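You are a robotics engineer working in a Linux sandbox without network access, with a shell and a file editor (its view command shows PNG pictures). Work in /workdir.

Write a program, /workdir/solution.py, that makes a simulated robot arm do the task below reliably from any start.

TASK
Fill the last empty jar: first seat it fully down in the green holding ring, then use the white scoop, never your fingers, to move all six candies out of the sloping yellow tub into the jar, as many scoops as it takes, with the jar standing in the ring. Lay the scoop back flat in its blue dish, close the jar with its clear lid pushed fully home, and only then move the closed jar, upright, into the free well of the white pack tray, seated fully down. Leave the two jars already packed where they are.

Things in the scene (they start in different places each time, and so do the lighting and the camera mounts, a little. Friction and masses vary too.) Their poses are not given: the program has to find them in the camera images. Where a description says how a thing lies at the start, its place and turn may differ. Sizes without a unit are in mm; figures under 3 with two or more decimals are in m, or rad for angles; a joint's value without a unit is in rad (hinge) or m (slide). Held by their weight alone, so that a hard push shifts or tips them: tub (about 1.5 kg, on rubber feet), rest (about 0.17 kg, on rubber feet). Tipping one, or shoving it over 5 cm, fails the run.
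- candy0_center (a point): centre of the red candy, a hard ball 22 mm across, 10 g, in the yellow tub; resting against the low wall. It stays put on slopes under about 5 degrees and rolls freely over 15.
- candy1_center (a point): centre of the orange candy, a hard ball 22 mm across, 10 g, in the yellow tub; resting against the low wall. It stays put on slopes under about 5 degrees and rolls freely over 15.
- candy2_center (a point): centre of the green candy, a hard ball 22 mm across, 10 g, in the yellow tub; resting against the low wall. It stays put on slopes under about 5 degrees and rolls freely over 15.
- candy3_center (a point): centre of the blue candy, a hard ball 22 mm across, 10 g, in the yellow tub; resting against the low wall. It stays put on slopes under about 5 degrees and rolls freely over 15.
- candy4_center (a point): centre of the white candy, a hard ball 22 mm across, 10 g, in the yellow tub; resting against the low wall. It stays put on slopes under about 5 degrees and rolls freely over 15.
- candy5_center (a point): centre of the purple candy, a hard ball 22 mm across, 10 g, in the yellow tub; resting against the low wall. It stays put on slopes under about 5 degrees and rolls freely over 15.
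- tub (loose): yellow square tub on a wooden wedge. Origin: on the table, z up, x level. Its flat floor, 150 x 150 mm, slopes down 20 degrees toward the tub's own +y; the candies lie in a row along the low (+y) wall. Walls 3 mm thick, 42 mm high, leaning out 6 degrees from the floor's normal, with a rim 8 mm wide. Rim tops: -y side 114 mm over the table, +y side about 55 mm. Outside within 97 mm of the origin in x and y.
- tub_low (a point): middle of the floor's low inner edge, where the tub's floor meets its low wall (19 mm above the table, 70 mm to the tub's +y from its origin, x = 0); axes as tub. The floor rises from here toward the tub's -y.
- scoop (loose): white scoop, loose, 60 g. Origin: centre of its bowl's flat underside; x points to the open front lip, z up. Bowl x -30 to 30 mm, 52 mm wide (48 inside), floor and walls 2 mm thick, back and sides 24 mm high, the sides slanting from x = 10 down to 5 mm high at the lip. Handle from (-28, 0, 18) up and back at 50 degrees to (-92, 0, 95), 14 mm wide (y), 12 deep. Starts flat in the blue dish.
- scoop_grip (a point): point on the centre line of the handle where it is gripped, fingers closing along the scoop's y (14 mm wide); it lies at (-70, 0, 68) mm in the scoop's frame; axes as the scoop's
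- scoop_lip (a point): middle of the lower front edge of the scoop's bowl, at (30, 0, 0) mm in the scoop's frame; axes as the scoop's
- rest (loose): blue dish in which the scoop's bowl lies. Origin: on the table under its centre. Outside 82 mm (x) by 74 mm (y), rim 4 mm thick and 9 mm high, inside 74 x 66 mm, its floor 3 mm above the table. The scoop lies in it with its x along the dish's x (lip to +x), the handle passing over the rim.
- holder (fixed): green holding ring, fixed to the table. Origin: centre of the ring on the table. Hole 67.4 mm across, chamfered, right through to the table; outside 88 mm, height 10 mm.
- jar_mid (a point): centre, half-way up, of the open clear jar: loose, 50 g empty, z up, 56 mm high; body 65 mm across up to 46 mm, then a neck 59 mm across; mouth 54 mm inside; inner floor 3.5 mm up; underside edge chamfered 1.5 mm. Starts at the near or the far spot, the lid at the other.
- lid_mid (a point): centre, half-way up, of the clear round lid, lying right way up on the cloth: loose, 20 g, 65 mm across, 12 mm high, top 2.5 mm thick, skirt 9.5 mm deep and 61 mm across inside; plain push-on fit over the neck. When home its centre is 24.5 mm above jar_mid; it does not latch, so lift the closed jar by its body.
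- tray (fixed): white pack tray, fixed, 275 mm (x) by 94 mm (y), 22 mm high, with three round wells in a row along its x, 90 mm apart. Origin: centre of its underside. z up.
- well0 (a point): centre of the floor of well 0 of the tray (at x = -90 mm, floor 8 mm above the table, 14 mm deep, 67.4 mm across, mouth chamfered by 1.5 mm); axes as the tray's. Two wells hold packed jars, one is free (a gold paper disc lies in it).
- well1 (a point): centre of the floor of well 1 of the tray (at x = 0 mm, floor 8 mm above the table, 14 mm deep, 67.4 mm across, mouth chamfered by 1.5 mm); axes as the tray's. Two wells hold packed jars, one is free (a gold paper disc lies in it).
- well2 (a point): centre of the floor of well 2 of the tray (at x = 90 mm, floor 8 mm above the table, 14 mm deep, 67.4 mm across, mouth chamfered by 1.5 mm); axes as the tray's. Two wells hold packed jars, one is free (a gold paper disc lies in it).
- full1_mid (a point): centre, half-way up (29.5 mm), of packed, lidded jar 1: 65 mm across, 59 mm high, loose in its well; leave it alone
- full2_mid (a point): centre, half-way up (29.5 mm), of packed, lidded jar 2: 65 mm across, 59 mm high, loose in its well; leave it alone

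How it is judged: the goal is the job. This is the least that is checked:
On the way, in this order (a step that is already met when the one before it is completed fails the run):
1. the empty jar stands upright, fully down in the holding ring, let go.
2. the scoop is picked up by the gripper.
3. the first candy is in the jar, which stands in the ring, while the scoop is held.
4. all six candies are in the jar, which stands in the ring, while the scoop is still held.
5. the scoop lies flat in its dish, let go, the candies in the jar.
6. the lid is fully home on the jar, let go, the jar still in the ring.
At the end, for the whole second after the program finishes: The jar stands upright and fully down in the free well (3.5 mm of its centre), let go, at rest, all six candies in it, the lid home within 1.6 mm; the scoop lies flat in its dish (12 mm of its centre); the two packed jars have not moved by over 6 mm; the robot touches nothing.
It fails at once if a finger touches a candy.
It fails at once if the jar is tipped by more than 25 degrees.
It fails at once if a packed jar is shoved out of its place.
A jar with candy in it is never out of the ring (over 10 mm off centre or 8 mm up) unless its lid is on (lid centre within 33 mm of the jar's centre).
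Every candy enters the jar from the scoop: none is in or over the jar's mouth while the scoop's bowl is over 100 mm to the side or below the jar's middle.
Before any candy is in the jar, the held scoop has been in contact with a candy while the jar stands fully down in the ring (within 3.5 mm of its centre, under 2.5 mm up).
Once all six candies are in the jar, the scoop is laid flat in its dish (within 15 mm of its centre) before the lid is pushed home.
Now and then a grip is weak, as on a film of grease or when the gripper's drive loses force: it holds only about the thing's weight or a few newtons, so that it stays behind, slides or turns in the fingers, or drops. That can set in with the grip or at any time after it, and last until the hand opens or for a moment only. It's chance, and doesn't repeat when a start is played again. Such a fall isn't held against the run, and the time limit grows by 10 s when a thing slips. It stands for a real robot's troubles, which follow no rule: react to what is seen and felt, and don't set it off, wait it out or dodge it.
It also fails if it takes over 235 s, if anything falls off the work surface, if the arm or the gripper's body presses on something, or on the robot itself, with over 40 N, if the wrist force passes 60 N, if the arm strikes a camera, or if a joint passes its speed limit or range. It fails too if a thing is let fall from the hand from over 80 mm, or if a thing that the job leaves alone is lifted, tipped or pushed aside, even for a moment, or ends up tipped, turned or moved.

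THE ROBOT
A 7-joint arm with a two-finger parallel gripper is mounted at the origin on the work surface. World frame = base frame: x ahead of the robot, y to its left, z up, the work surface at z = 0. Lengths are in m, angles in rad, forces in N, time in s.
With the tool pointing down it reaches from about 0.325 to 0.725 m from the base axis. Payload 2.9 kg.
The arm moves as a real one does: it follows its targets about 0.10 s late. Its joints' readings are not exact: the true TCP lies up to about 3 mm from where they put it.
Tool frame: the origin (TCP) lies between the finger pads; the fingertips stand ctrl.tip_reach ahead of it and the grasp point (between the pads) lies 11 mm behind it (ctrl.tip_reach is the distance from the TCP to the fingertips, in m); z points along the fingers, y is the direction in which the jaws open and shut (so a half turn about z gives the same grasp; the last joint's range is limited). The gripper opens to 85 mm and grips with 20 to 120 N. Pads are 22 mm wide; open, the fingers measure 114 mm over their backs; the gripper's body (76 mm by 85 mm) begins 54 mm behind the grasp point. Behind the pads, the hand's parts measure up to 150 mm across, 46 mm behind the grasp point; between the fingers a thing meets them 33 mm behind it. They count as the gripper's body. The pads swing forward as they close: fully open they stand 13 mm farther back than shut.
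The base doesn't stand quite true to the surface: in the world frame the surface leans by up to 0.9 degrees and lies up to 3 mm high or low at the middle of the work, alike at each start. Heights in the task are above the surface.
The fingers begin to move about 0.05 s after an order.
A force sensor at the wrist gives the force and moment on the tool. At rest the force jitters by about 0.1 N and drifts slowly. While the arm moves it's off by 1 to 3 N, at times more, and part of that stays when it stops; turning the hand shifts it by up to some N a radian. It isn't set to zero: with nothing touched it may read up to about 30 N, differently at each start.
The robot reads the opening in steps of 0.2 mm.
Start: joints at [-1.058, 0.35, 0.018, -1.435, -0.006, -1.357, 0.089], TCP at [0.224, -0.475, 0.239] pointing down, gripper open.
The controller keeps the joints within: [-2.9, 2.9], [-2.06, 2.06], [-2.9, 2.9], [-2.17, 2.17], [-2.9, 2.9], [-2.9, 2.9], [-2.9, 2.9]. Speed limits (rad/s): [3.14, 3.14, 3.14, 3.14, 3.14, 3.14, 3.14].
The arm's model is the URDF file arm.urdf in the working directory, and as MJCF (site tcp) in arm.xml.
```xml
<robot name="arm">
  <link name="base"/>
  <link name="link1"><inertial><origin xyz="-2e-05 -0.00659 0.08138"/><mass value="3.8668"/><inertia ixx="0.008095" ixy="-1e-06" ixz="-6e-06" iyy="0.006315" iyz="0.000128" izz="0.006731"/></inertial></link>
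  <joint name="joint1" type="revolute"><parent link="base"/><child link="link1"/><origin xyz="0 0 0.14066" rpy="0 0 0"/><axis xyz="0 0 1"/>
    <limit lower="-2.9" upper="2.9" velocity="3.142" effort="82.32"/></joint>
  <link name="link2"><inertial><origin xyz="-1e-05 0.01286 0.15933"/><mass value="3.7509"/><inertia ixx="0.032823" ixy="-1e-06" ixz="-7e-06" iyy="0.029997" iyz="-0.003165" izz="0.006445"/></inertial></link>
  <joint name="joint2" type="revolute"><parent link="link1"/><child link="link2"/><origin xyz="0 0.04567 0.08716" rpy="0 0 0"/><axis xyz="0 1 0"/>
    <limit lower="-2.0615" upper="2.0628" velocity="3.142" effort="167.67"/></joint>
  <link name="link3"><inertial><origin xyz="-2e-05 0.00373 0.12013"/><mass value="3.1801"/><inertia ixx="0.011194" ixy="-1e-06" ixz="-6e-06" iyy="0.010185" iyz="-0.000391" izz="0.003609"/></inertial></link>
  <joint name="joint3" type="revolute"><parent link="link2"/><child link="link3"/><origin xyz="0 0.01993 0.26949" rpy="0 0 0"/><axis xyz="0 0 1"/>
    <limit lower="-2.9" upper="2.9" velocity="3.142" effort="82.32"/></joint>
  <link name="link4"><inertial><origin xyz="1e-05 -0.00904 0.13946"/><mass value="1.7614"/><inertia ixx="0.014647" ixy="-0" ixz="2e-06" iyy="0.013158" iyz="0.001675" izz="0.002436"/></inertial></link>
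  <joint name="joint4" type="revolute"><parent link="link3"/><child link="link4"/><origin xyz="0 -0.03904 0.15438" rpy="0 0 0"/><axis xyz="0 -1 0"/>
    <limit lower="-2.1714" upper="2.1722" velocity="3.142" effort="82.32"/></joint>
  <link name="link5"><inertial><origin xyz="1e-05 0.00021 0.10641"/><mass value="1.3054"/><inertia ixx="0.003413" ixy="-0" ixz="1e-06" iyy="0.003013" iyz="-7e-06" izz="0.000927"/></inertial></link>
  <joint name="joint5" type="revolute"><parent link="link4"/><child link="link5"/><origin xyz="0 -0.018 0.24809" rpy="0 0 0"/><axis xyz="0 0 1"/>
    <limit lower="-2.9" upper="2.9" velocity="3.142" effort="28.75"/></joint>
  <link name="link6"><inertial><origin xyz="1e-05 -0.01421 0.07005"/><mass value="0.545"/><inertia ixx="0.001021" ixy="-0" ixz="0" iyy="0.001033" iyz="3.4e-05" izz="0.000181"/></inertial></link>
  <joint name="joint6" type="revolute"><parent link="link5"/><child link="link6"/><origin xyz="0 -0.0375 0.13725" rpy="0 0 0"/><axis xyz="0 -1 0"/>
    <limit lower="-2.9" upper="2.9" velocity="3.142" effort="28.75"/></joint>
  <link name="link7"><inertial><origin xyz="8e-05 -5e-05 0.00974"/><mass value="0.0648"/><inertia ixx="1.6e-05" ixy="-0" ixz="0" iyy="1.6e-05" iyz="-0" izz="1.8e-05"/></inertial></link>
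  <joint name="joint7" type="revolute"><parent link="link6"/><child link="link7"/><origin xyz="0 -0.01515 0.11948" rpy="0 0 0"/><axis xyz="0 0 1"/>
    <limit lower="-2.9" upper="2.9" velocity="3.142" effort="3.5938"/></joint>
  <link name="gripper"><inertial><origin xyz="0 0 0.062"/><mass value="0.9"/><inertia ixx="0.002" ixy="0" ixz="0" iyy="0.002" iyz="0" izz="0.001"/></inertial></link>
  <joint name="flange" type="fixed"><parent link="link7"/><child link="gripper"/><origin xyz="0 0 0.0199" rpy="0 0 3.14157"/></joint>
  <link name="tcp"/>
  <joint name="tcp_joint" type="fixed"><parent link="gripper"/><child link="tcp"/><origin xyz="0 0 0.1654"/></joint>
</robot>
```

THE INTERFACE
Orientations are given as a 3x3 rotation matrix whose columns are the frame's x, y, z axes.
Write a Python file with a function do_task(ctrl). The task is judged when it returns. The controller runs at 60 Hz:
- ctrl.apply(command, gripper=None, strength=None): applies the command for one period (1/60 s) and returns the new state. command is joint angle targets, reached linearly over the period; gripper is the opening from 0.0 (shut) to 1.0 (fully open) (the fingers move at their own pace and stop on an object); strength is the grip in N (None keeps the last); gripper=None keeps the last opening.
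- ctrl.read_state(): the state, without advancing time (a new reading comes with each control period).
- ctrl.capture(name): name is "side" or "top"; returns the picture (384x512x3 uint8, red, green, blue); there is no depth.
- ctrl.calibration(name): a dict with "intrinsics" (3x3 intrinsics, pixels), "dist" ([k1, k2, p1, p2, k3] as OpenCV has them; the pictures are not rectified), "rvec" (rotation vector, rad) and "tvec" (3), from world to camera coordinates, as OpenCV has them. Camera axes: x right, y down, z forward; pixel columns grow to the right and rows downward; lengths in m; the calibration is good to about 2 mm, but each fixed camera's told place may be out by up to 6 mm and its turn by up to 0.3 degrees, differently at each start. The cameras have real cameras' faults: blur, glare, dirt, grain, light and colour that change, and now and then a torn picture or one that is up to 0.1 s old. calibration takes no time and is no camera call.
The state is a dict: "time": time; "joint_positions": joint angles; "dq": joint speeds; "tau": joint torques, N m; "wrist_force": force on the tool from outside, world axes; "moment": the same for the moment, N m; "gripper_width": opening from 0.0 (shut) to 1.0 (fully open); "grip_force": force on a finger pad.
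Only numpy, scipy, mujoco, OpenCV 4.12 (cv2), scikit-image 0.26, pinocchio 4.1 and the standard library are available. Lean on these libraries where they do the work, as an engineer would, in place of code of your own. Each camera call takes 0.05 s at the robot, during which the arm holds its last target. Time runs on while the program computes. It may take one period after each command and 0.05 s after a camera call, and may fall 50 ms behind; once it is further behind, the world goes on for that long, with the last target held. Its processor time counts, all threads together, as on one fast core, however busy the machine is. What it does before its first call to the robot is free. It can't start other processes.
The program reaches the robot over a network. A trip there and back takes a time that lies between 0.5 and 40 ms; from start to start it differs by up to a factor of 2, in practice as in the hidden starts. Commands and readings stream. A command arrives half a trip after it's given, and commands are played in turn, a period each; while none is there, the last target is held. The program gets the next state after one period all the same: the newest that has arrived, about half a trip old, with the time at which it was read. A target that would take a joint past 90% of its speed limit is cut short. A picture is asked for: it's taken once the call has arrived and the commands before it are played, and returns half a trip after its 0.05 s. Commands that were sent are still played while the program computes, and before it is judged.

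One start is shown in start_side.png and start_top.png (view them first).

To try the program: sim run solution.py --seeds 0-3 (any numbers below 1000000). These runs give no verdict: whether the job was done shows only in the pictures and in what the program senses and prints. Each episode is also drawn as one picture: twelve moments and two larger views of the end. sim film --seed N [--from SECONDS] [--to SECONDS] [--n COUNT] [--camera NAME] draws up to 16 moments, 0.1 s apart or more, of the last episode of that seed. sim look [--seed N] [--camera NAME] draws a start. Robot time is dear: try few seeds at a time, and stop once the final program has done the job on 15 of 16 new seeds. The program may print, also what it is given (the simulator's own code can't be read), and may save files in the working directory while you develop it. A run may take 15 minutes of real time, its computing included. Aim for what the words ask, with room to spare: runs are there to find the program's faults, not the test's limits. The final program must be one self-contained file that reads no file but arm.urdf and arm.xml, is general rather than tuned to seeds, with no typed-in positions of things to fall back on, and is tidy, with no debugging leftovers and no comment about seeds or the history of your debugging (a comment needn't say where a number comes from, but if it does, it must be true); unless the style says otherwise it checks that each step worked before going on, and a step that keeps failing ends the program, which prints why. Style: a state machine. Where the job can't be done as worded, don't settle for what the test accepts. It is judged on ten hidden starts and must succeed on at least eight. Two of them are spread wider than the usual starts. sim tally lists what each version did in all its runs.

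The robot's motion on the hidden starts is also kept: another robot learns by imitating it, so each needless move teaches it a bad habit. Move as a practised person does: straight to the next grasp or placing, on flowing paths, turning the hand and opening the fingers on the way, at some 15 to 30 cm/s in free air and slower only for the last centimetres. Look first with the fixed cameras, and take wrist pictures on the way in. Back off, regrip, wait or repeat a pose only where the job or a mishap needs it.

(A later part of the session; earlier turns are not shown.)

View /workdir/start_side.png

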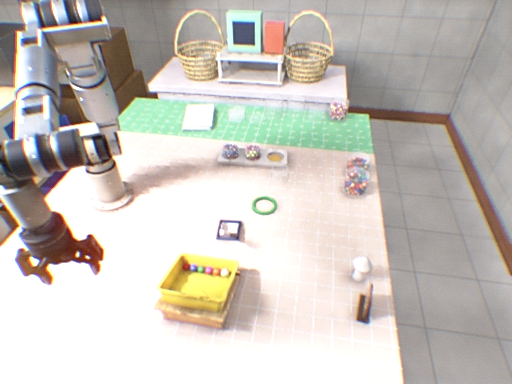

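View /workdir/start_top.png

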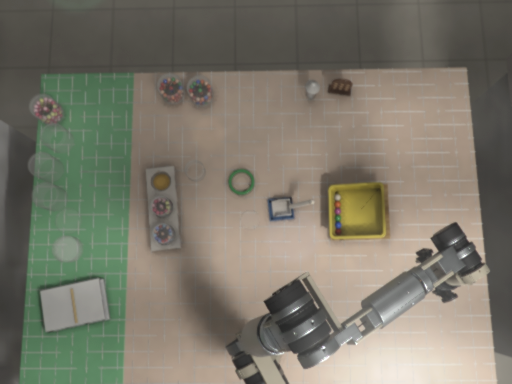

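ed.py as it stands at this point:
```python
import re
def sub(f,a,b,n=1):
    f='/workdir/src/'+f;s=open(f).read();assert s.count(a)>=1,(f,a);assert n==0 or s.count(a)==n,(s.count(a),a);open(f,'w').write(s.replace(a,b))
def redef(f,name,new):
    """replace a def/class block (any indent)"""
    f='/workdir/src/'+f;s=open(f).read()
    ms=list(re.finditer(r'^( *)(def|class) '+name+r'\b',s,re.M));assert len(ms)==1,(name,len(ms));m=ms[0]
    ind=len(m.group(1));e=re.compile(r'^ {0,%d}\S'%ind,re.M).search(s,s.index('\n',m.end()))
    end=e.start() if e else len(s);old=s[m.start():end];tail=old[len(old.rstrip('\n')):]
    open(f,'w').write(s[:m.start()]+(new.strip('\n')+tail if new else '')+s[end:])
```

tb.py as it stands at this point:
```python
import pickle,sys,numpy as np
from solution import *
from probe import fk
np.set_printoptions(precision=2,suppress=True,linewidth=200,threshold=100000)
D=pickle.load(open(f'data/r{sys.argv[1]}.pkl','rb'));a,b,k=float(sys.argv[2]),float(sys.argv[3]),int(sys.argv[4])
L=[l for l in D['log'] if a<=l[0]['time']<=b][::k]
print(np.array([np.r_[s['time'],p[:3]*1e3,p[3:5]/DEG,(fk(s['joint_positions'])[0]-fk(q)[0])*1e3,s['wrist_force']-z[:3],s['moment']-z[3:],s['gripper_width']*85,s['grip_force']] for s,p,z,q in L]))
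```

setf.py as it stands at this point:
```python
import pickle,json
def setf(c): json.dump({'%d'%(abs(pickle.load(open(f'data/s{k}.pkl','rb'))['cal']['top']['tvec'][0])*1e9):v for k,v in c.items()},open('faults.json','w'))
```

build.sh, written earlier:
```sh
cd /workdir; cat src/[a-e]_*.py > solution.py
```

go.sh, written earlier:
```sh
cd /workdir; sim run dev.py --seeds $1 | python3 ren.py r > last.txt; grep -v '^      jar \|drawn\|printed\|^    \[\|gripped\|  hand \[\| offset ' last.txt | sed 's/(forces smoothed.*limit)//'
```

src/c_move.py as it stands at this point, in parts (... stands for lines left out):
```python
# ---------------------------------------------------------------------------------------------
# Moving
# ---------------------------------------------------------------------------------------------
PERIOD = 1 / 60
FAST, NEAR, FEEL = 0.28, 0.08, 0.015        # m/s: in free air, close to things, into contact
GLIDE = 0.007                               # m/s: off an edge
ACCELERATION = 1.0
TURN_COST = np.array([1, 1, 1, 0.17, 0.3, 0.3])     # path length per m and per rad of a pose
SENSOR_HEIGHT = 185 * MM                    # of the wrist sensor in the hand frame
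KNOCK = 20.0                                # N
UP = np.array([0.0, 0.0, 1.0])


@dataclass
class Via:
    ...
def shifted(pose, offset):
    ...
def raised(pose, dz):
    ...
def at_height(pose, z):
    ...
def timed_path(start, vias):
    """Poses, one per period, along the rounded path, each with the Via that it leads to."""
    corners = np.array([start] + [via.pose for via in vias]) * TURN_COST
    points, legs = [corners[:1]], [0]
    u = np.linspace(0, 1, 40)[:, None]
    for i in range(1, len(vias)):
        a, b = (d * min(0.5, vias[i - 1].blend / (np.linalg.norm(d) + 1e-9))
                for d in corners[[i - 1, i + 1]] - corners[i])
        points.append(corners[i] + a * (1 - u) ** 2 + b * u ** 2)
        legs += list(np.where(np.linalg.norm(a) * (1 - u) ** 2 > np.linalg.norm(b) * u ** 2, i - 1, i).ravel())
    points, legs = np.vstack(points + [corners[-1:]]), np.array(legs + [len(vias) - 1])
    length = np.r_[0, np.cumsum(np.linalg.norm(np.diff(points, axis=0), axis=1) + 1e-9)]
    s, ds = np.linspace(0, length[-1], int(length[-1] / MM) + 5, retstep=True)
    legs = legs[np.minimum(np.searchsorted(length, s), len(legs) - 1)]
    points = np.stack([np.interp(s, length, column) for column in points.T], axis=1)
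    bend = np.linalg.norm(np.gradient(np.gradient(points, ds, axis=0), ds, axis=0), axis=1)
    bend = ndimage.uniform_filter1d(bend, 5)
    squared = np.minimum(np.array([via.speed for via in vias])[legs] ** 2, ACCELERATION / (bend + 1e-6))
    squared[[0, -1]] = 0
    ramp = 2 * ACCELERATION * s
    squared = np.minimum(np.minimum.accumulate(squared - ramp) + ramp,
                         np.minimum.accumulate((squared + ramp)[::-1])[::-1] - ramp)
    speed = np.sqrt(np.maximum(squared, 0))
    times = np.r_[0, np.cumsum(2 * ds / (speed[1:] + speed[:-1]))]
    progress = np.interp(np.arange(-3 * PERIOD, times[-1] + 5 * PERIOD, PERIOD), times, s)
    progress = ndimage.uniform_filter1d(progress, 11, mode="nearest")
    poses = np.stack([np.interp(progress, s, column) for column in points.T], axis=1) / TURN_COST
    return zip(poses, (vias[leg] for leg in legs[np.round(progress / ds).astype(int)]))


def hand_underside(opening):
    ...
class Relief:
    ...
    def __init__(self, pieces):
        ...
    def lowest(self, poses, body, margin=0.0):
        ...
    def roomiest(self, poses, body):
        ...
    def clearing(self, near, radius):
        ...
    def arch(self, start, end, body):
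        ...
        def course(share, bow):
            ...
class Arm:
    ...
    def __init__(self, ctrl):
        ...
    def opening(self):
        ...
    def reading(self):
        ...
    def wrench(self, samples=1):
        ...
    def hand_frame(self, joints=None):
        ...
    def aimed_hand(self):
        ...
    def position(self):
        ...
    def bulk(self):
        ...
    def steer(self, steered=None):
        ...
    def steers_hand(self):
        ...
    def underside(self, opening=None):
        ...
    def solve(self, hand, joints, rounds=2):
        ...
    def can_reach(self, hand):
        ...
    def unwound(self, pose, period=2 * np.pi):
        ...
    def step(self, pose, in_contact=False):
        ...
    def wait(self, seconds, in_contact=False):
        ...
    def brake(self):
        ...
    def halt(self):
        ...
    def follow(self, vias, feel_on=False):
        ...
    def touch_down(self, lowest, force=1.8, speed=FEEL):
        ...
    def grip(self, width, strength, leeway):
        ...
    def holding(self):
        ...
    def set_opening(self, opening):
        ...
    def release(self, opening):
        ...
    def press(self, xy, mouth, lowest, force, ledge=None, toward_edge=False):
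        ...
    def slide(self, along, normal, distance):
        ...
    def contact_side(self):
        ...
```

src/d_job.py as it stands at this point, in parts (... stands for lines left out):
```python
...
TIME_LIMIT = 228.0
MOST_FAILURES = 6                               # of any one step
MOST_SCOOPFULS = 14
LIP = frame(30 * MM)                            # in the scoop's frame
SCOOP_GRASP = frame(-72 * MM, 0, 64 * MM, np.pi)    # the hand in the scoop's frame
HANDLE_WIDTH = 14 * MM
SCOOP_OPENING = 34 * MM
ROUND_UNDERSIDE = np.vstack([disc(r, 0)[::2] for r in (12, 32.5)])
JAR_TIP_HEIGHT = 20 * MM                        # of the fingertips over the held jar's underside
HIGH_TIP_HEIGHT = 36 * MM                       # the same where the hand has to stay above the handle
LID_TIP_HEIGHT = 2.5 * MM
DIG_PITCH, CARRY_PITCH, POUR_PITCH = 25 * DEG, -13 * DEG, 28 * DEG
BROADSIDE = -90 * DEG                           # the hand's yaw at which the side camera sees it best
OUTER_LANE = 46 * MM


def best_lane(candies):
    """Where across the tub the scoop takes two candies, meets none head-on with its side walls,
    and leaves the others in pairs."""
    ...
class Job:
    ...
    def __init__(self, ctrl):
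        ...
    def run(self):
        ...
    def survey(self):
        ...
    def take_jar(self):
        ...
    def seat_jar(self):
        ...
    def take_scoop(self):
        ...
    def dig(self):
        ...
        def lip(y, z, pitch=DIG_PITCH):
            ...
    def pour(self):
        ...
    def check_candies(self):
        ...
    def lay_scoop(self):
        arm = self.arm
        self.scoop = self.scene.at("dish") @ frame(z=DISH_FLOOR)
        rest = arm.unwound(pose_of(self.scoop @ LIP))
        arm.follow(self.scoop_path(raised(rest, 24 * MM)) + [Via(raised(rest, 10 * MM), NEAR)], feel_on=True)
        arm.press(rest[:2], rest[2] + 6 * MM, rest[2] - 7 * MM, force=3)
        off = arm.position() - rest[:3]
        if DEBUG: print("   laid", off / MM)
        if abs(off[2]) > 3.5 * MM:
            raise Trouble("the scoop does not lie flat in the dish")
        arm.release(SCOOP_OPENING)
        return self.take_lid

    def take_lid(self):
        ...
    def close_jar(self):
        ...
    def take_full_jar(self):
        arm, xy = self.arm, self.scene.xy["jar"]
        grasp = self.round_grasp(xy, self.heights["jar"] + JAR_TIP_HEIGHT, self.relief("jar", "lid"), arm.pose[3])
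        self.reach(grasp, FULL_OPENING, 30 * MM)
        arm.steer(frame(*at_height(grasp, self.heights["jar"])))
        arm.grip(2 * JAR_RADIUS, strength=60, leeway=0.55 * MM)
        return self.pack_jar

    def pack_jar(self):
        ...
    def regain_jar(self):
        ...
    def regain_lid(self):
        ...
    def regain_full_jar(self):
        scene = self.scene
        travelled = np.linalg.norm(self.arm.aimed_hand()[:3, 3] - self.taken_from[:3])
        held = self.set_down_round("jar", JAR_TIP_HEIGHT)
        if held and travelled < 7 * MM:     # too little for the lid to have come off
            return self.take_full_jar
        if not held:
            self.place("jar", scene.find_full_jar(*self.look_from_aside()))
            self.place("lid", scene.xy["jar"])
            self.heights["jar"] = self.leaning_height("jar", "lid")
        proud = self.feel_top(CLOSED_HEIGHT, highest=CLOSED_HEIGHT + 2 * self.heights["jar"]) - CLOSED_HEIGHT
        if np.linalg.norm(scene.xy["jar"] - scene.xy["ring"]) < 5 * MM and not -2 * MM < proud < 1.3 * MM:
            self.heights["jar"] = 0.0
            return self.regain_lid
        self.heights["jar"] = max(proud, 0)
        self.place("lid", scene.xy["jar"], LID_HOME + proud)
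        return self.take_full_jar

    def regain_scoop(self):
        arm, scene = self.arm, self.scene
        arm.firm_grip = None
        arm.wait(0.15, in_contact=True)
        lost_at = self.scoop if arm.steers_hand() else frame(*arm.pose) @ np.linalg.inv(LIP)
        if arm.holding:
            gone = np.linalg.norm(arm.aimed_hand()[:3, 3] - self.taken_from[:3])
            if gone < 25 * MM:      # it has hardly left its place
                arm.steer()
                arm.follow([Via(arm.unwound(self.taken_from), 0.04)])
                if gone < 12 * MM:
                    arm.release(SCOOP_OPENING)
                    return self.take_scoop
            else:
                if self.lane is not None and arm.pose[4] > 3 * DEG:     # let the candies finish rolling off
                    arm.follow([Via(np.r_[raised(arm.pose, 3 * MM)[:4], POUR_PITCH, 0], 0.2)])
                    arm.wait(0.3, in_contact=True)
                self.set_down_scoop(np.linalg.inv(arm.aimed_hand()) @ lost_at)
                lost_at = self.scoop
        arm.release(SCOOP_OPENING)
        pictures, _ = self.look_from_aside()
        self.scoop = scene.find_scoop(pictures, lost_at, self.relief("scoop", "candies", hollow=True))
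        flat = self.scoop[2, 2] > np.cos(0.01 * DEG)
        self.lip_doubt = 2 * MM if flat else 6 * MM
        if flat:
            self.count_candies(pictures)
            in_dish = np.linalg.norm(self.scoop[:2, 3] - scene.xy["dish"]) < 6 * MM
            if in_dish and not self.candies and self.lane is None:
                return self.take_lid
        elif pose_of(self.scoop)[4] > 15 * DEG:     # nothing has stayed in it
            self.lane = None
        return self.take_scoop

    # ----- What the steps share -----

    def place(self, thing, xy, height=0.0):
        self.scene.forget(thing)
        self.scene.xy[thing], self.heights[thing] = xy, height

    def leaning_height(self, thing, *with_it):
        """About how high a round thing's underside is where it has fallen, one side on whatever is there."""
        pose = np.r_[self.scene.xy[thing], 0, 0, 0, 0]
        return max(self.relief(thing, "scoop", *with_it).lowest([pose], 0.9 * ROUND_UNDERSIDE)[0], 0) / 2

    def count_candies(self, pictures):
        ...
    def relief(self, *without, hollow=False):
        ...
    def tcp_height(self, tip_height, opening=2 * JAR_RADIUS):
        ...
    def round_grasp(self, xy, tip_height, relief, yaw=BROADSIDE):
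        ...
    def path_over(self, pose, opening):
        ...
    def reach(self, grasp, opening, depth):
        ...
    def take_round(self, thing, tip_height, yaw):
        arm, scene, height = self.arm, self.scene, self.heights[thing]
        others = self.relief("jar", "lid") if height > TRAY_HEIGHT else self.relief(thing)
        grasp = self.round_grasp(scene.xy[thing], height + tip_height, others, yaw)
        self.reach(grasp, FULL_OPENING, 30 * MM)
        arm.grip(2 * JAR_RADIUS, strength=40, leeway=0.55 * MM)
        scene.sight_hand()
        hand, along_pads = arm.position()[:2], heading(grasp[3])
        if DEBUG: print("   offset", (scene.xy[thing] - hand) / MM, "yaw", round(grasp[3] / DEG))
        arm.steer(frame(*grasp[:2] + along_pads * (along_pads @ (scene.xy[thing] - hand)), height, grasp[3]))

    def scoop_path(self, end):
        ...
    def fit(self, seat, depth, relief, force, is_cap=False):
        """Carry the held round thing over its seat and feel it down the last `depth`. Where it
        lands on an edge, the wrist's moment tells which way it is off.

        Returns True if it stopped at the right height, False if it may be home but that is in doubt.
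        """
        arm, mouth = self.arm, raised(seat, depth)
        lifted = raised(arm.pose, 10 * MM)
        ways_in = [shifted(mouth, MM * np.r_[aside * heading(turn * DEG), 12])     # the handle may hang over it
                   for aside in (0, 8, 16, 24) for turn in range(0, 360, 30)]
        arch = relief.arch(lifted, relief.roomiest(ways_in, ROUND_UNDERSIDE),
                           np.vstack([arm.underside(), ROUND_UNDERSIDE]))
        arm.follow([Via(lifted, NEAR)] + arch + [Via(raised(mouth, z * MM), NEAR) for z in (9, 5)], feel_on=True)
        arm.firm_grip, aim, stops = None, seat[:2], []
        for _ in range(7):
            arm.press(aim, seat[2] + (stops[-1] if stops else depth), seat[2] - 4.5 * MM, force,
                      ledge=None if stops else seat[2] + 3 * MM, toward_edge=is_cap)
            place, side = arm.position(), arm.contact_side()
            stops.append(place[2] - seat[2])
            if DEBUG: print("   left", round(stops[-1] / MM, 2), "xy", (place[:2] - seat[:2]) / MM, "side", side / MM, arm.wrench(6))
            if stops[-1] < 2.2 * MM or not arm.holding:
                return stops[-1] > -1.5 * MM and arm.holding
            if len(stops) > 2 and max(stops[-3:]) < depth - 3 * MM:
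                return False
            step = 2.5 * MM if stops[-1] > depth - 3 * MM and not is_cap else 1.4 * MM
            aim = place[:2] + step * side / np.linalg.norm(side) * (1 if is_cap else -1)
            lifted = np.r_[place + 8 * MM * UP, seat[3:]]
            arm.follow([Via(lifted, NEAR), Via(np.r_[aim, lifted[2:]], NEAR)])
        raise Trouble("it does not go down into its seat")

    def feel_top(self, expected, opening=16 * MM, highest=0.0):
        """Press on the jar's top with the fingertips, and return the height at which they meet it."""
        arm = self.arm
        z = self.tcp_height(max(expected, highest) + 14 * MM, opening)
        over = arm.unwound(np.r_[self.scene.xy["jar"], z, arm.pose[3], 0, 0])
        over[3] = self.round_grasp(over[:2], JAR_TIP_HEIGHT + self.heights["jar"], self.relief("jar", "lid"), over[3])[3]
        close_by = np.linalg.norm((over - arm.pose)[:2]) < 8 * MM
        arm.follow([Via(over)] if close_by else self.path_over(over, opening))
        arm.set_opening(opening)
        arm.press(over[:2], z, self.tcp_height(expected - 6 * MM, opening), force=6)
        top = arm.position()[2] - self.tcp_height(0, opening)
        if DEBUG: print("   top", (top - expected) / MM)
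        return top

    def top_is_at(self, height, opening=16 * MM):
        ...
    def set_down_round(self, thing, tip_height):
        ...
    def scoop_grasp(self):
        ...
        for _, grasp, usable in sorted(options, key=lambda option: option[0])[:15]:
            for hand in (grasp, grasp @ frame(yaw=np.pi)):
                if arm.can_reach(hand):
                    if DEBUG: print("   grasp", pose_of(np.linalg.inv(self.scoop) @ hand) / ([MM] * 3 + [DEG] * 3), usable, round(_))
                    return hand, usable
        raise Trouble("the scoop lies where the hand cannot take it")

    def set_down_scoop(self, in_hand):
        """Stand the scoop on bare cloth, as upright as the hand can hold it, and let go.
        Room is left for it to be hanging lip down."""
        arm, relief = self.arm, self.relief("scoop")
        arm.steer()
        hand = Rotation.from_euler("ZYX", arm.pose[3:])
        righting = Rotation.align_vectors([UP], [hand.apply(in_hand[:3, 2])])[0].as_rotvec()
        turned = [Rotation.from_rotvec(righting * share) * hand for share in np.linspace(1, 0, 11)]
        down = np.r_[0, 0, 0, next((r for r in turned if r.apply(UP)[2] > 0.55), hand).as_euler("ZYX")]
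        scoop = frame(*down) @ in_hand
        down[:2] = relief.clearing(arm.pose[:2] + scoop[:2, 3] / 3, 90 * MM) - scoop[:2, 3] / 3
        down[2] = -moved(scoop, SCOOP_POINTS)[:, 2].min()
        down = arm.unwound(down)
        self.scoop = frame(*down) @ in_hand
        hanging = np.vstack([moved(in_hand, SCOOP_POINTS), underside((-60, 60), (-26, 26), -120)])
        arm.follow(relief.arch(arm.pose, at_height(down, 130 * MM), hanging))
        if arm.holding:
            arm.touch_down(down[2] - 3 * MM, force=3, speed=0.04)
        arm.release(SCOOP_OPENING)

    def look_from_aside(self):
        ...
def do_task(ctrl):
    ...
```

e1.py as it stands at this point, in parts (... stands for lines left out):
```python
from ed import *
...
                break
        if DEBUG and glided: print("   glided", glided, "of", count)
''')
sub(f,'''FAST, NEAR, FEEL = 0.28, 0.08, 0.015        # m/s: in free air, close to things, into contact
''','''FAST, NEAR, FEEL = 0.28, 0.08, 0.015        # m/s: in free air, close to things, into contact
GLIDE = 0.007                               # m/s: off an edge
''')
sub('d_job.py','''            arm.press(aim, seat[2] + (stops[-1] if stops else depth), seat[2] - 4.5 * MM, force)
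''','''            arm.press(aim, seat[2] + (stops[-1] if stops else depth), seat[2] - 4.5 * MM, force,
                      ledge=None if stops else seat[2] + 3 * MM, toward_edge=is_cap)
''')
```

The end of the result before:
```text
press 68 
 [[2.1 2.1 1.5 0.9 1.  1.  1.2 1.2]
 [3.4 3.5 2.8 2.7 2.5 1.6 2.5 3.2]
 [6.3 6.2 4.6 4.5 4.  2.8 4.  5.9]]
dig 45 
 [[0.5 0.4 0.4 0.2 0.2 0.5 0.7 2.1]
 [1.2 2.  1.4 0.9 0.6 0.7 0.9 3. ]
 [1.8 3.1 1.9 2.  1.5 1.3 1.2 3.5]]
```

```bash
cd /workdir && export OMP_NUM_THREADS=1 OPENBLAS_NUM_THREADS=1; cat > e1.py <<'E'
from ed import *
f='c_move.py'
redef(f,'press','''    def press(self, mouth, lowest, force, ledge=np.inf, toward_edge=False):
        """Sink, giving way sideways, until something bears `force`. Just above the height `mouth`
        it slows until the arm's sway has died down. What it meets above the height `ledge` is an
        edge, which the wrist's moment locates: it glides away from that, or toward it."""
        borne, glided, sway, edge = 0, 0, 0.0, np.zeros(2)
        aim, held = self.pose[:2].copy(), self.holding
        for count in range(400):
            push, place = self.wrench(2)[:3], self.position()
            sideways = np.sign(push[:2]) * np.clip(np.abs(push[:2]) - 1.5, 0, 8) * 0.8 * MM
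            sideways *= place[2] < mouth + 2 * MM       # higher up it is only the sway that is felt
            aim += sideways * PERIOD
            sway = max(0.88 * sway, np.linalg.norm(aim - place[:2]))
            free = push[2] < 1.5 and not sideways.any()
            caught = place[2] > ledge and push[2] > 2.5 and glided < 160
            sink = FEEL if push[2] < 1.5 else ((4.5 if caught else force) - push[2]) * 0.4 * MM
            if caught:
                edge = 0.85 * edge + self.contact_side() * push[2] ** 2
                way = edge / np.linalg.norm(edge) * (1 if toward_edge else -1)
                sideways, aim, glided = sideways + GLIDE * way, place[:2] + 1.2 * MM * way, glided + 1
            elif free:
                sideways = 10 * (aim - self.pose[:2])       # takes back what a glide has wound up
                if count < 50 and mouth + MM < self.pose[2] < mouth + 4 * MM:
                    sink *= np.interp(sway, [0.6 * MM, 1.2 * MM], [1, 0.2])
            self.step(shifted(self.pose, np.r_[sideways, -sink] * PERIOD),
                      in_contact=not free or place[2] < mouth + MM)
            borne = borne + 1 if push[2] > 0.7 * force and not caught else 0
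            if borne >= 8 or self.pose[2] < lowest or self.holding != held:
                break
        if DEBUG: print("   glided", glided, "of", count)
''')
sub(f,'ACCELERATION = 1.0\n','ACCELERATION, BRAKING = 1.0, 0.55           # m/s^2; gentle braking leaves little sway\n')
sub(f,'ACCELERATION / (bend + 1e-6))','BRAKING / (bend + 1e-6))')
sub(f,'''    ramp = 2 * ACCELERATION * s
    squared = np.minimum(np.minimum.accumulate(squared - ramp) + ramp,
                         np.minimum.accumulate((squared + ramp)[::-1])[::-1] - ramp)
''','''    gain, loss = 2 * ACCELERATION * s, 2 * BRAKING * s
    squared = np.minimum(np.minimum.accumulate(squared - gain) + gain,
                         np.minimum.accumulate((squared + loss)[::-1])[::-1] - loss)
''')
f='d_job.py'
sub(f,'arm.press(rest[:2], ','arm.press(')
sub(f,'arm.press(over[:2], ','arm.press(')
sub(f,'arm.press(aim, ','arm.press(')
sub(f,'ledge=None if stops else','ledge=np.inf if stops else')
sub(f,'arm.firm_grip, aim, stops = None, seat[:2], []','arm.firm_grip, stops = None, []')
E
python3 e1.py && sh build.sh && sh go.sh 108-111
```

```text
seed 108: ran (61.85 s, 1.18 s of it while the program computed)
  peaks : {'wrist_N': 11.67, 'joint_speed': 0.34}
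      0.6 s  take_jar
      5.6 s  seat_jar
       glided 0 of 86
       left 0.74 xy [ 0.09 -0.12] side [23.25 -7.96] [-0.71  0.77  6.23  0.1   0.    0.  ]
      9.1 s  take_scoop
     38.4 s  lay_scoop
       glided 0 of 55
       laid [-0.37 -0.2   0.54]
     41.8 s  take_lid
     44.5 s  close_jar
       glided 0 of 78
       left 0.92 xy [ 0.07 -0.04] side [21.07 -0.88] [-0.78  0.61  5.94  0.11  0.02 -0.  ]
     47.9 s  take_full_jar
     49.1 s  pack_jar
       glided 0 of 116
       left 0.57 xy [-0.06 -0.03] side [13.23  3.84] [-1.42 -0.14  8.33  0.    0.18 -0.01]
    Done: the jar is filled, closed and packed.
    AUDIT
       glided 0 of 73
       top -0.12528951590015658
seed 109: ran (84.15 s, 2.08 s of it while the program computed)
  peaks : {'wrist_N': 11.43, 'joint_speed': 0.46}
      0.6 s  take_jar
      5.1 s  seat_jar
       glided 0 of 93
       left 0.66 xy [ 0.12 -0.19] side [15.01 -0.75] [-0.74  0.46  8.63  0.1   0.02 -0.01]
      8.7 s  take_scoop
       slip 16.1083 (0.012185655737704918, 97.44585156440735, 0.0015) 0.013135187353629974 50.32995522022247
             the grip is slipping
     16.2 s  regain_scoop
       scoop [ 596.   -278.58   23.28   94.03   -0.45   -1.72] -447.16422843262137 18.631032162139974
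     24.3 s  take_scoop
     57.6 s  lay_scoop
       glided 0 of 53
       laid [-0.18  0.03  0.65]
     60.9 s  take_lid
     64.1 s  close_jar
       glided 0 of 81
       left 0.95 xy [0.06 0.03] side [13.85 -8.56] [-1.79  1.28  7.33  0.18  0.24 -0.01]
     67.5 s  take_full_jar
     68.6 s  pack_jar
       slip 68.775 (0.06282734192037472, 66.4023400156293, 0.00055) 0.06298559718969554 52.01580762863159
             the grip is slipping
     68.9 s  regain_full_jar
     69.6 s  take_full_jar
     70.1 s  pack_jar
       glided 48 of 175
       left 2.18 xy [2.58 1.51] side [ 6.94 22.83] [-1.79 -0.74  7.87  0.03  0.32  0.02]
    Done: the jar is filled, closed and packed.
    AUDIT
       glided 0 of 73
       top -0.1268636924449118
seed 110: ran (60.83 s, 1.08 s of it while the program computed)
  peaks : {'wrist_N': 13.11, 'joint_speed': 0.62}
      0.6 s  take_jar
      5.5 s  seat_jar
       glided 0 of 77
       left 0.68 xy [ 0.65 -0.19] side [ 4.66 -5.63] [-2.48  0.92 12.62  0.15  0.45 -0.01]
      8.7 s  take_scoop
     36.0 s  lay_scoop
       glided 0 of 69
       laid [-0.08 -0.48  0.02]
     39.4 s  take_lid
     42.7 s  close_jar
       glided 0 of 77
       left 0.91 xy [ 0.61 -0.18] side [-7.35 -2.56] [-2.12  0.82 11.51  0.13  0.48 -0.01]
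     45.8 s  take_full_jar
     47.0 s  pack_jar
       glided 27 of 159
       left 0.51 xy [ 1.27 -0.23] side [ 18.52 -25.86] [-2.7   2.71  7.63  0.36  0.42 -0.01]
    Done: the jar is filled, closed and packed.
    AUDIT
       glided 0 of 74
       top -0.17505893545910478
seed 111: ran (62.95 s, 1.13 s of it while the program computed)
  peaks : {'wrist_N': 11.37, 'joint_speed': 0.44}
      0.5 s  take_jar
      5.4 s  seat_jar
       glided 0 of 94
       left 0.62 xy [ 0.08 -0.04] side [28.85 -2.78] [-0.87  0.58  6.83  0.11 -0.02 -0.  ]
      9.0 s  take_scoop
     38.1 s  lay_scoop
       glided 0 of 55
       laid [-0.03 -0.27  0.01]
     41.4 s  take_lid
     44.4 s  close_jar
       glided 10 of 91
       left 0.81 xy [0.21 1.11] side [15.89  2.32] [-1.91  0.33  6.55  0.08  0.26 -0.  ]
     48.1 s  take_full_jar
     49.2 s  pack_jar
       glided 50 of 179
       left 0.46 xy [2.15 2.24] side [ 8.15 14.19] [-0.9  -0.24  7.6   0.06  0.12 -0.01]
    Done: the jar is filled, closed and packed.
    AUDIT
       glided 0 of 73
       top -0.13269365174664594
4 run
```

```bash
cd /workdir && export OMP_NUM_THREADS=1 OPENBLAS_NUM_THREADS=1; sim film --seed 109 --from 15.6 --to 21.6 --n 16; python3 tb.py 109 15.6 21.6 9;  sed -n '/seed 109/,/lay_scoop/p' last.txt | tail -32
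```

```text
picture: /workdir/pics/part_2_109.png
[[  15.61  450.74 -244.6    22.28   92.07   25.     -0.04    0.4     0.22    0.73   -2.53    1.59   -0.69   -0.06    0.02   12.19   97.87]
 [  15.76  451.14 -245.25   22.52   92.07   24.33   -0.47    1.97    0.65    0.73   -0.82    0.19   -0.23   -0.01    0.01   12.19   97.56]
 [  15.91  451.11 -243.26   26.78   92.07   20.69   -0.55    4.41    0.5     0.38   -1.55    0.56   -0.54    0.     -0.02   12.19   97.47]
 [  16.06  451.01 -240.56   32.32   92.07   14.71    0.22    7.38    3.78    0.32   -0.67   -0.14   -0.02   -0.      0.01   12.19   97.27]
 [  16.21  450.94 -238.66   36.23   92.07   10.25    0.68    6.43    3.57    0.58    1.52   -0.57    0.07   -0.03    0.02   12.34   98.99]
 [  16.36  450.94 -238.62   36.3    92.07   10.16   -4.1    -2.51    2.3    -0.35   -0.72   -1.14   -0.15    0.08   -0.     12.34   98.79]
 [  16.51  450.94 -238.62   36.39   92.07   10.66    3.73    5.3    -0.01   -0.01    0.14    0.38   -0.35    0.06   -0.     12.34   98.94]
 [  16.66  450.94 -238.62   36.97   92.07   14.11    0.57   -5.62   -4.93    0.24   -0.54   -0.31   -0.06   -0.04    0.02   12.34   98.83]
 [  16.81  450.94 -238.62   37.91   92.07   19.69   -2.62  -10.58   -8.06   -0.06   -0.47    0.48   -0.01    0.01   -0.     12.34   98.77]
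 [  16.96  450.94 -238.62   38.73   92.07   24.6     3.13   -2.13   -7.09    1.21    2.06   -1.04    0.23   -0.03    0.02   12.34   98.78]
 [  17.11  450.94 -238.62   39.19   92.07   27.33    3.79    0.36   -4.61    0.07    0.06   -0.14    0.11   -0.     -0.     12.34   98.79]
 [  17.26  450.94 -238.62   39.3    92.07   27.99    3.55    2.45   -2.69    0.      0.54   -0.12    0.13   -0.02    0.01   12.34   98.8 ]
 [  17.41  450.94 -238.62   39.3    92.07   28.      1.04   -0.01   -1.09    0.32    0.17    0.05    0.09   -0.     -0.01   12.34   98.82]
 [  17.56  450.94 -238.62   39.3    92.07   28.     -0.86   -2.57   -0.39   -0.5    -0.38    0.19    0.01    0.04   -0.01   12.34   98.82]
 [  17.71  453.37 -298.81  146.85  -87.64  -28.     -0.15   -1.08   -3.48    0.1     0.4    -0.17    0.06    0.      0.     12.34   98.82]
 [  17.86  453.37 -298.81  168.02  -87.64  -28.     -3.32   -0.72  -18.35   -0.38   -0.82   -1.93    0.09    0.04   -0.01   12.34   98.83]
 [  18.01  453.37 -298.81  203.11  -87.64  -28.     -2.46   -0.69  -26.23   -0.22   -0.14   -0.62    0.09    0.      0.     12.34   98.82]
 [  18.16  453.37 -298.81  230.53  -87.64  -28.     -1.74   -0.87  -19.43    0.85    0.47    1.1     0.03    0.      0.01   12.03  114.4 ]
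 [  18.31  453.56 -298.81  245.97  -87.64  -27.98   -1.86   -0.74  -10.92   -0.79    1.05    0.45    0.03    0.01    0.01   12.03  114.42]
 [  18.46  463.9  -298.79  251.33  -87.65  -27.1   -10.39   -0.18   -3.01    0.1    -0.1    -1.56    0.04    0.01   -0.01   12.03  114.57]
 [  18.61  491.27 -298.74  248.91  -87.65  -24.75  -21.98   -0.01    5.7    -0.6    -0.28    0.04    0.01    0.04   -0.01   12.03  114.66]
 [  18.76  528.52 -298.67  245.01  -87.66  -21.56  -27.99    0.04    7.01    1.     -0.16   -1.18   -0.01   -0.01    0.     12.03  114.6 ]
 [  18.91  561.67 -298.61  241.53  -87.66  -19.02  -24.71   -0.2     6.57    1.64    0.3     0.18   -0.04   -0.05    0.02   12.03  114.51]
 [  19.06  585.05 -298.56  238.64  -87.66  -18.14  -17.7    -0.55    5.98    1.15   -0.8     0.3    -0.03   -0.04    0.02   12.03  114.47]
 [  19.21  595.51 -298.54  230.94  -87.66  -17.84   -8.62   -1.24    9.49    0.44   -0.01    0.88   -0.06   -0.03    0.     12.03  114.45]
 [  19.36  595.66 -298.54  211.51  -87.66  -17.84   -0.73    0.13   18.2    -0.13    0.55    0.68   -0.03   -0.     -0.     12.03  114.41]
 [  19.51  595.66 -298.54  184.73  -87.66  -17.84    1.02   -0.6    23.17   -0.05    0.11   -1.19   -0.01    0.01   -0.01   12.03  114.42]
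 [  19.66  595.66 -298.54  158.25  -87.66  -17.84    1.32    0.14   22.36    0.26   -0.31   -0.16   -0.01    0.02   -0.01   12.03  114.42]
 [  19.81  595.66 -298.54  138.5   -87.66  -17.84    1.34    1.2    16.18   -1.13   -0.11   -1.71    0.     -0.      0.     12.03  114.43]
 [  19.96  595.66 -298.54  130.71  -87.66  -17.84    0.8     0.65    6.74    0.1     0.03   -0.77    0.      0.     -0.     12.03  114.42]
 [  20.11  595.66 -298.54  128.    -87.66  -17.84    0.42    0.24    3.46   -0.06    0.39    0.16    0.      0.01   -0.01   12.03  114.42]
 [  20.26  595.66 -298.54  122.    -87.66  -17.84    0.41    0.12    4.92    0.09   -0.5     0.88   -0.      0.     -0.01   12.03  114.42]
 [  20.41  595.66 -298.54  116.    -87.66  -17.84    0.19    0.19    4.43   -0.25   -0.04   -0.01    0.     -0.      0.     12.03  114.42]
 [  20.56  595.66 -298.54  110.    -87.66  -17.84    0.11    0.12    4.27    0.12    0.06    0.32   -0.01   -0.01   -0.     12.03  114.42]
 [  20.71  595.66 -298.54  104.    -87.66  -17.84    0.08    0.1     4.2    -0.06   -0.22    0.32    0.      0.     -0.01   12.03  114.42]
 [  20.86  595.66 -298.54   98.    -87.66  -17.84    0.07    0.06    4.2     0.05   -0.11   -0.52    0.01    0.01    0.     12.03  114.42]
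 [  21.01  595.8  -298.9   101.38  -87.66  -17.84    0.06   -0.26   -1.1     0.74    0.4    -0.27    0.02   -0.05    0.01   17.88    0.  ]
 [  21.16  595.79 -298.68  102.08  -87.66  -17.84   -0.15   -0.43   -2.03    0.25    0.16   -0.74    0.04   -0.01    0.     34.02    0.  ]
 [  21.31  595.66 -295.25  112.75  -87.66  -17.84   -2.16   -3.91  -12.04    1.22   -0.92    1.03   -0.06   -0.02    0.     34.02    0.  ]
 [  21.46  595.41 -289.    133.64  -87.66  -17.84   -3.37   -6.47  -19.96   -0.11   -0.51   -0.14   -0.01    0.01   -0.01   34.02    0.  ]]
     24.3 s  take_scoop
       grasp [-72.   0.  64. 180.   0.   0.] True -40
       gripped 12.2 97.6 [-0.38 -0.15  1.74  0.05  0.01 -0.  ]
       hand [0.35 0.26] 0.78
     28.1 s  pour
     31.6 s  check_candies
    [0.52 0.59 0.42 0.51 0.48 0.56]
       candies {1: [34.0, -10.0], 5: [-20.0, -11.0], 0: [-63.0, -11.0], 3: [1.0, -10.0], 4: [-42.0, -10.0], 2: [55.0, -11.0]}
     31.7 s  dig
       lane 46 stop -0.1 floor -0.4 [-0.14 -2.04  1.19 -0.54  0.06 -0.04]
     35.5 s  pour
     40.0 s  check_candies
    [0.51 0.22 0.   0.51 0.48 0.56]
       candies {5: [-20.0, -11.0], 0: [-63.0, -11.0], 3: [1.0, -10.0], 4: [-42.0, -10.0]}
     40.2 s  dig
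       lane -7 stop 0.1 floor 0.2 [ 0.78 -1.76  1.05 -0.42 -0.22 -0.  ]
     44.0 s  pour
     48.6 s  check_candies
    [0.46 0.24 0.   0.   0.39 0.21]
       candies {0: [-65.0, -11.0], 4: [-35.0, -10.0]}
     48.8 s  dig
       lane -46 stop 0.4 floor 0.1 [-0.05 -2.02  1.4  -0.61  0.04 -0.03]
     52.7 s  pour
     57.5 s  check_candies
    [0. 0. 0. 0. 0. 0.]
       candies {}
       stray [ 0.2  -0.58] 0.0
     57.6 s  lay_scoop
seed 109 drawn, picture: /workdir/pics/film_127_109.png
seed 110 drawn, picture: /workdir/pics/film_127_110.png
seed 111 drawn, picture: /workdir/pics/film_127_111.png
4 run
```

View /workdir/pics/part_2_109.png

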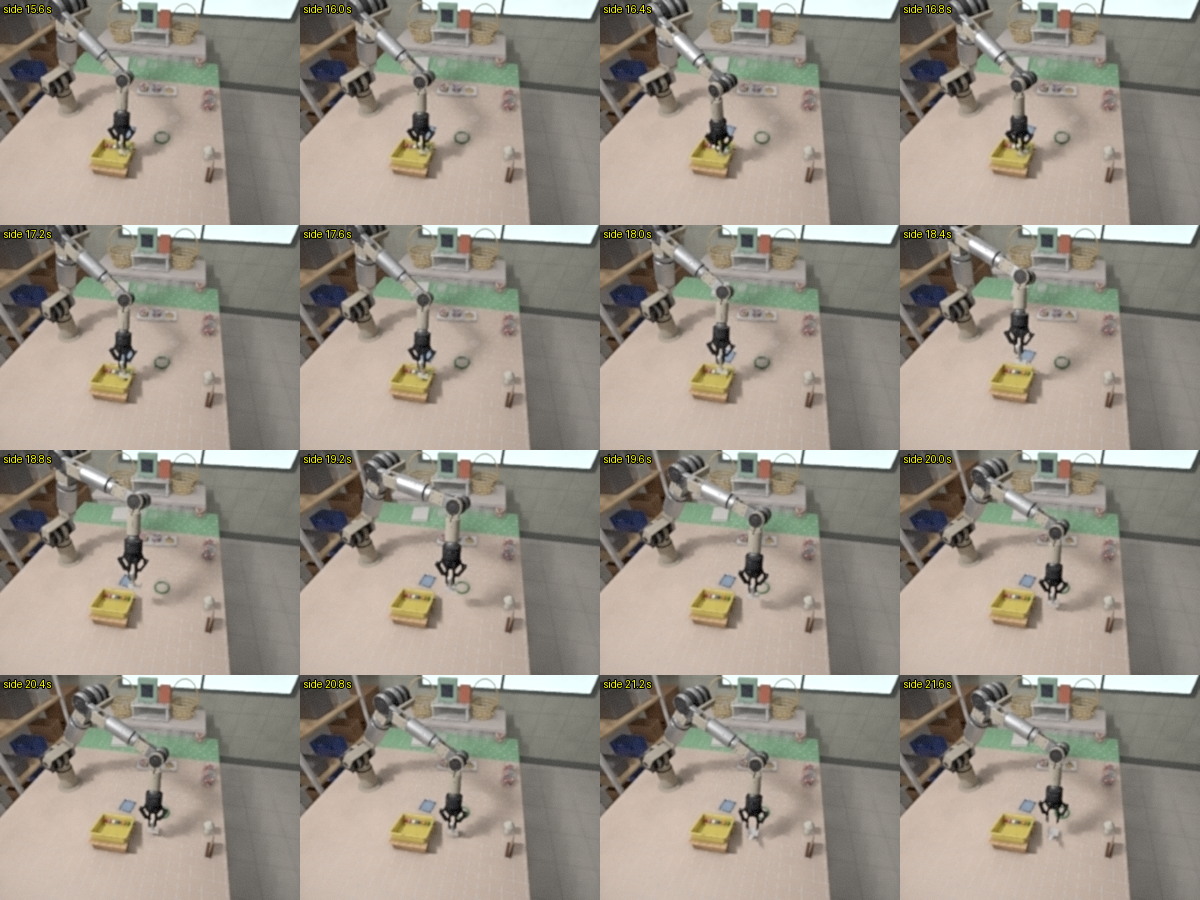

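```bash
cd /workdir && export OMP_NUM_THREADS=1 OPENBLAS_NUM_THREADS=1; cat > e1.py <<'E'
from ed import *
f='d_job.py'
redef(f,'regain_scoop','''    def regain_scoop(self):
        arm, scene = self.arm, self.scene
        arm.firm_grip = None
        arm.wait(0.1, in_contact=True)
        lost_at = self.scoop if arm.steers_hand() else frame(*arm.pose) @ np.linalg.inv(LIP)
        in_hand = np.linalg.inv(arm.aimed_hand()) @ lost_at
        travelled, emptied = self.travelled(), False
        if arm.holding and travelled < 25 * MM:
            arm.steer()
            arm.follow([Via(arm.unwound(self.taken_from), 0.04)])
            if travelled < 12 * MM:     # it has not left its place
                arm.release(SCOOP_OPENING)
                return self.take_scoop
        elif arm.holding:
            pitch = 0.0
            if self.lane is not None:   # let candies that are rolling off finish, and keep the others in
                emptied = arm.pose[4] > 3 * DEG
                lift, pitch = (3 * MM, POUR_PITCH) if emptied else (25 * MM, SAVING_PITCH)
                arm.follow([Via(np.r_[raised(arm.pose, lift)[:4], pitch, 0])])
                arm.wait(0.3 * emptied, in_contact=True)
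            self.set_down_scoop(in_hand, min(pitch, 0))
            lost_at = self.scoop
        arm.release(SCOOP_OPENING)
        pictures, _ = self.look_from_aside()
        self.scoop = scene.find_scoop(pictures, lost_at, self.relief("scoop", "candies", hollow=True))
        flat = self.scoop[2, 2] > np.cos(0.01 * DEG)
        self.lip_doubt = 2 * MM if flat else 6 * MM
        if flat:
            self.count_candies(pictures)
        if emptied or pose_of(self.scoop)[4] > 15 * DEG:
            self.lane = None
        in_dish = flat and np.linalg.norm(self.scoop[:2, 3] - scene.xy["dish"]) < 6 * MM
        return self.take_lid if in_dish and not self.candies and self.lane is None else self.take_scoop
''')
sub(f,'''        travelled = np.linalg.norm(self.arm.aimed_hand()[:3, 3] - self.taken_from[:3])
''','''        travelled = self.travelled()
''')
sub(f,'''    def leaning_height(''','''    def travelled(self):
        return np.linalg.norm(self.arm.aimed_hand()[:3, 3] - self.taken_from[:3])

    def leaning_height(''')
sub(f,'''    def set_down_scoop(self, in_hand):
        """Stand the scoop on bare cloth, as upright as the hand can hold it, and let go.''','''    def set_down_scoop(self, in_hand, pitch=0.0):
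        """Stand the scoop on bare cloth, as near to this pitch as the hand can hold it, and let go.''')
sub(f,'[hand.apply(in_hand[:3, 2])]','[hand.apply((in_hand @ frame(pitch=-pitch))[:3, 2])]')
sub(f,'BROADSIDE = ','SAVING_PITCH = -20 * DEG                        # keeps the candies in a scoop that has sagged\nBROADSIDE = ')
sub(f,'''        hand, along_pads = arm.position()[:2], heading(grasp[3])
        if DEBUG: print("   offset", (scene.xy[thing] - hand) / MM, "yaw", round(grasp[3] / DEG))
        arm.steer(frame(*grasp[:2] + along_pads * (along_pads @ (scene.xy[thing] - hand)), height, grasp[3]))
''','''        offset, along_pads = np.r_[scene.xy[thing], height] - arm.position(), heading(grasp[3])
        offset[:2] = along_pads * (along_pads @ offset[:2])     # the jaws have centred it the other way
        arm.steer(frame(*shifted(arm.pose, offset)))
''')
sub(f,'''        arm.steer(frame(*at_height(grasp, self.heights["jar"])))
        arm.grip(2 * JAR_RADIUS, strength=60, leeway=0.55 * MM)
''','''        arm.grip(2 * JAR_RADIUS, strength=60, leeway=0.55 * MM)
        arm.steer(frame(*raised(arm.pose, self.heights["jar"] - arm.position()[2])))
''')
sub(f,'''            if stops[-1] < 2.2 * MM or not arm.holding:
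                return stops[-1] > -1.5 * MM and''','''            if stops[-1] < 1.8 * MM or not arm.holding:
                return stops[-1] > -1.8 * MM and''')
E
python3 e1.py && sh build.sh; python3 -c "
from setf import *
setf({24:{'faults':[['pour',1,1.9,0.02,0],['pack_jar',1,1.2,0.3,0]]},
28:{'faults':[['pour',2,2.0,0.04,0],['close_jar',1,2.0,0.3,0],['pack_jar',1,0.45,0.3,0]]},
29:{'faults':[['seat_jar',1,1.45,0.3,0],['pack_jar',1,2.3,0.3,0]]},
33:{'faults':[['seat_jar',1,0.8,0.04,1],['close_jar',1,0.9,0.3,0],['pack_jar',1,0.9,0.04,1]]}})"; sed -i 's/s  survey/s  survey\\|glided 0/' go.sh; sh go.sh 24,28,29,33
```

```text
seed 24: ran (85.51 s, 2.44 s of it while the program computed)
  peaks : {'wrist_N': 10.69, 'joint_speed': 0.4}
      0.5 s  take_jar
      5.4 s  seat_jar
       left 0.03 xy [ 0.42 -0.2 ] side [ 13.94 -10.03] [-1.21  0.74  6.67  0.08  0.16 -0.  ]
      9.4 s  take_scoop
       INJECT 18.46
       slip 18.525 (0.011869145199063232, 97.34593999773551, 0.0015) 0.012502166276346604 69.72814483917318
             the grip is slipping
     18.7 s  regain_scoop
       scoop [ 636.66 -162.81   25.13   65.45    7.91    2.59] -127.46724188008116 25.12843326551185
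     27.0 s  take_scoop
     51.8 s  lay_scoop
       laid [ 0.06 -0.51  0.54]
     54.9 s  take_lid
     58.2 s  close_jar
       left 0.05 xy [ 0.08 -0.05] side [16.13 -6.68] [-0.58  0.7   5.32  0.1   0.03 -0.  ]
     61.7 s  take_full_jar
     62.9 s  pack_jar
       INJECT 64.09
       slip 64.1583 (0.06298559718969554, 66.62882437929511, 0.00055) 0.06346036299765807 32.24360261021502
             the grip is slipping
     64.3 s  regain_full_jar
       top -0.11309511766954133
     70.8 s  take_full_jar
     73.3 s  pack_jar
       glided 9 of 113
       left 0.01 xy [-1.81 -0.99] side [5.43 6.44] [-2.25 -1.16 10.91 -0.17  0.4  -0.  ]
    Done: the jar is filled, closed and packed.
    AUDIT
       top -0.14758365127591488
seed 28: ran (91.22 s, 2.25 s of it while the program computed)
  peaks : {'wrist_N': 26.58, 'joint_speed': 0.57}
      0.5 s  take_jar
      5.7 s  seat_jar
       left 0.01 xy [ 0.04 -0.13] side [23.59 -4.96] [-0.96  0.44  7.66  0.05  0.02 -0.  ]
      9.2 s  take_scoop
       INJECT 26.68
       slip 26.7583 (0.012027400468384073, 96.85923915356398, 0.0015) 0.013135187353629974 40.77702462673187
             the grip is slipping
     26.9 s  regain_scoop
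       scoop [455.99 -21.46  27.95  87.25 -11.72  -6.57] -217.85757663799197 21.060655660968624
     34.9 s  take_scoop
     50.7 s  lay_scoop
       laid [ 0.37 -0.93  0.9 ]
     53.8 s  take_lid
     56.7 s  close_jar
       INJECT 58.7
       left 13.87 xy [0.25 0.46] side [19.65 13.26] [-0.11 -0.01  0.19  0.01  0.    0.01]
       top -0.1294751512759748
     61.2 s  take_full_jar
     63.8 s  pack_jar
       INJECT 64.27
       slip 64.35 (0.06282734192037472, 66.64777246769518, 0.00055) 0.0642516393442623 2.8597546528725637
             the grip is slipping
     64.5 s  regain_full_jar
       top -0.10889156425667595
     72.2 s  take_full_jar
     74.8 s  pack_jar
       glided 132 of 258
       left 0.32 xy [7.7  3.68] side [  8.58 -12.68] [-4.22 -5.62 10.78 -1.31  0.78 -0.  ]
    Done: the jar is filled, closed and packed.
    AUDIT
       top -0.18405161583902319
seed 29: ran (89.92 s, 1.68 s of it while the program computed)
  peaks : {'wrist_N': 20.18, 'joint_speed': 0.48}
      0.5 s  take_jar
      5.9 s  seat_jar
       INJECT 7.33
       slip 7.4083 (0.0631438524590164, 44.38533805310726, 0.00055) 0.06456814988290398 1.296041197492741
             the grip is slipping
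      7.5 s  regain_jar
     11.1 s  take_jar
     14.1 s  seat_jar
       glided 160 of 234
       left 5.5 xy [0.21 0.99] side [ 2.03 -1.16] [ 6.38 -2.67  8.22 -0.57 -1.37  0.02]
       left 5.79 xy [0.4  1.23] side [-20.56  -2.29] [-0.42 -1.3   6.83 -0.28  0.23 -0.02]
       left 5.52 xy [2.97 1.63] side [21.88 -9.49] [-4.68  1.4  13.91  0.19  0.66 -0.01]
       top -0.14029122798658172
     24.2 s  take_scoop
     53.9 s  lay_scoop
       laid [-0.01 -0.39  1.54]
     57.2 s  take_lid
     59.9 s  close_jar
       glided 24 of 108
       left 0.08 xy [-2.   -0.31] side [12.84 -8.26] [-2.51  0.77  9.71  0.08  0.35 -0.01]
     63.9 s  take_full_jar
     65.0 s  pack_jar
       INJECT 67.33
       slip 67.4167 (0.06282734192037472, 66.641312437132, 0.00055) 0.06409338407494145 1.1660909922500196
             the grip is slipping
     67.5 s  regain_full_jar
       top 7.85647931992308
     75.2 s  take_full_jar
     77.8 s  pack_jar
       glided 49 of 170
       left -0.13 xy [-2.46 -3.63] side [ 11.49 -26.99] [-1.16  1.7  12.82  0.01  0.09  0.  ]
    Done: the jar is filled, closed and packed.
    AUDIT
       top -0.1436879630242749
seed 33: ran (97.62 s, 1.37 s of it while the program computed)
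  peaks : {'wrist_N': 27.5, 'joint_speed': 0.33}
      0.5 s  take_jar
      4.7 s  seat_jar
       INJECT 5.5
       slip 5.8167 (0.06298559718969554, 45.3539006318897, 0.00055) 0.05713015222482436 9.491286808624864
             the grip is slipping
      6.0 s  regain_jar
      9.3 s  take_jar
     12.1 s  seat_jar
       left -0.01 xy [ 0.14 -0.06] side [23.67 -2.62] [-1.24  0.79  8.67  0.14  0.05  0.  ]
     15.2 s  take_scoop
       slip 18.05 (0.011869145199063232, 97.57958453788888, 0.0015) 0.012343911007025761 76.7665708065033
             the grip is slipping
     18.2 s  regain_scoop
     18.7 s  take_scoop
     43.9 s  lay_scoop
       laid [ 0.16 -0.45  0.19]
     47.1 s  take_lid
     50.4 s  close_jar
       slip 50.45 (0.0617195550351288, 44.01966657489538, 0.00055) 0.06266908665105386 13.776949478778988
             the grip is slipping
     50.6 s  regain_lid
     51.1 s  take_lid
       INJECT 51.28
             the fingers closed to 85 mm, not 65 mm
     51.5 s  regain_lid
     55.4 s  take_lid
     58.6 s  close_jar
       slip 58.7 (0.0617195550351288, 44.90646748803556, 0.00055) 0.061877810304449644 37.09060580120422
             the grip is slipping
     58.8 s  regain_lid
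     59.4 s  take_lid
     60.0 s  close_jar
       glided 1 of 81
       left 0.0 xy [1.63 0.51] side [  6.58 -10.09] [-1.65  1.01  7.72  0.12  0.26 -0.01]
     63.4 s  take_full_jar
     64.6 s  pack_jar
       INJECT 65.52
       slip 65.8333 (0.06251083138173302, 67.70191149196762, 0.00055) 0.060928278688524594 64.8299021742423
             the grip is slipping
     66.0 s  regain_full_jar
             the hand ran into something
     66.8 s  regain_full_jar
             the hand ran into something
     67.6 s  regain_full_jar
             the hand ran into something
     68.3 s  regain_full_jar
             the hand ran into something
     69.1 s  regain_full_jar
             the hand ran into something
     70.0 s  regain_full_jar
       top -4.477285225445882
     73.1 s  take_full_jar
             the hand ran into something
     74.9 s  regain_full_jar
       top -4.653411810144628
     81.8 s  take_full_jar
     84.3 s  pack_jar
       glided 52 of 184
       left -0.0 xy [-2.39 -0.81] side [21.68  8.6 ] [-6.02 -1.92 12.13 -0.29  0.98 -0.08]
    Done: the jar is filled, closed and packed.
    AUDIT
       top -4.693361635814727
4 run
```

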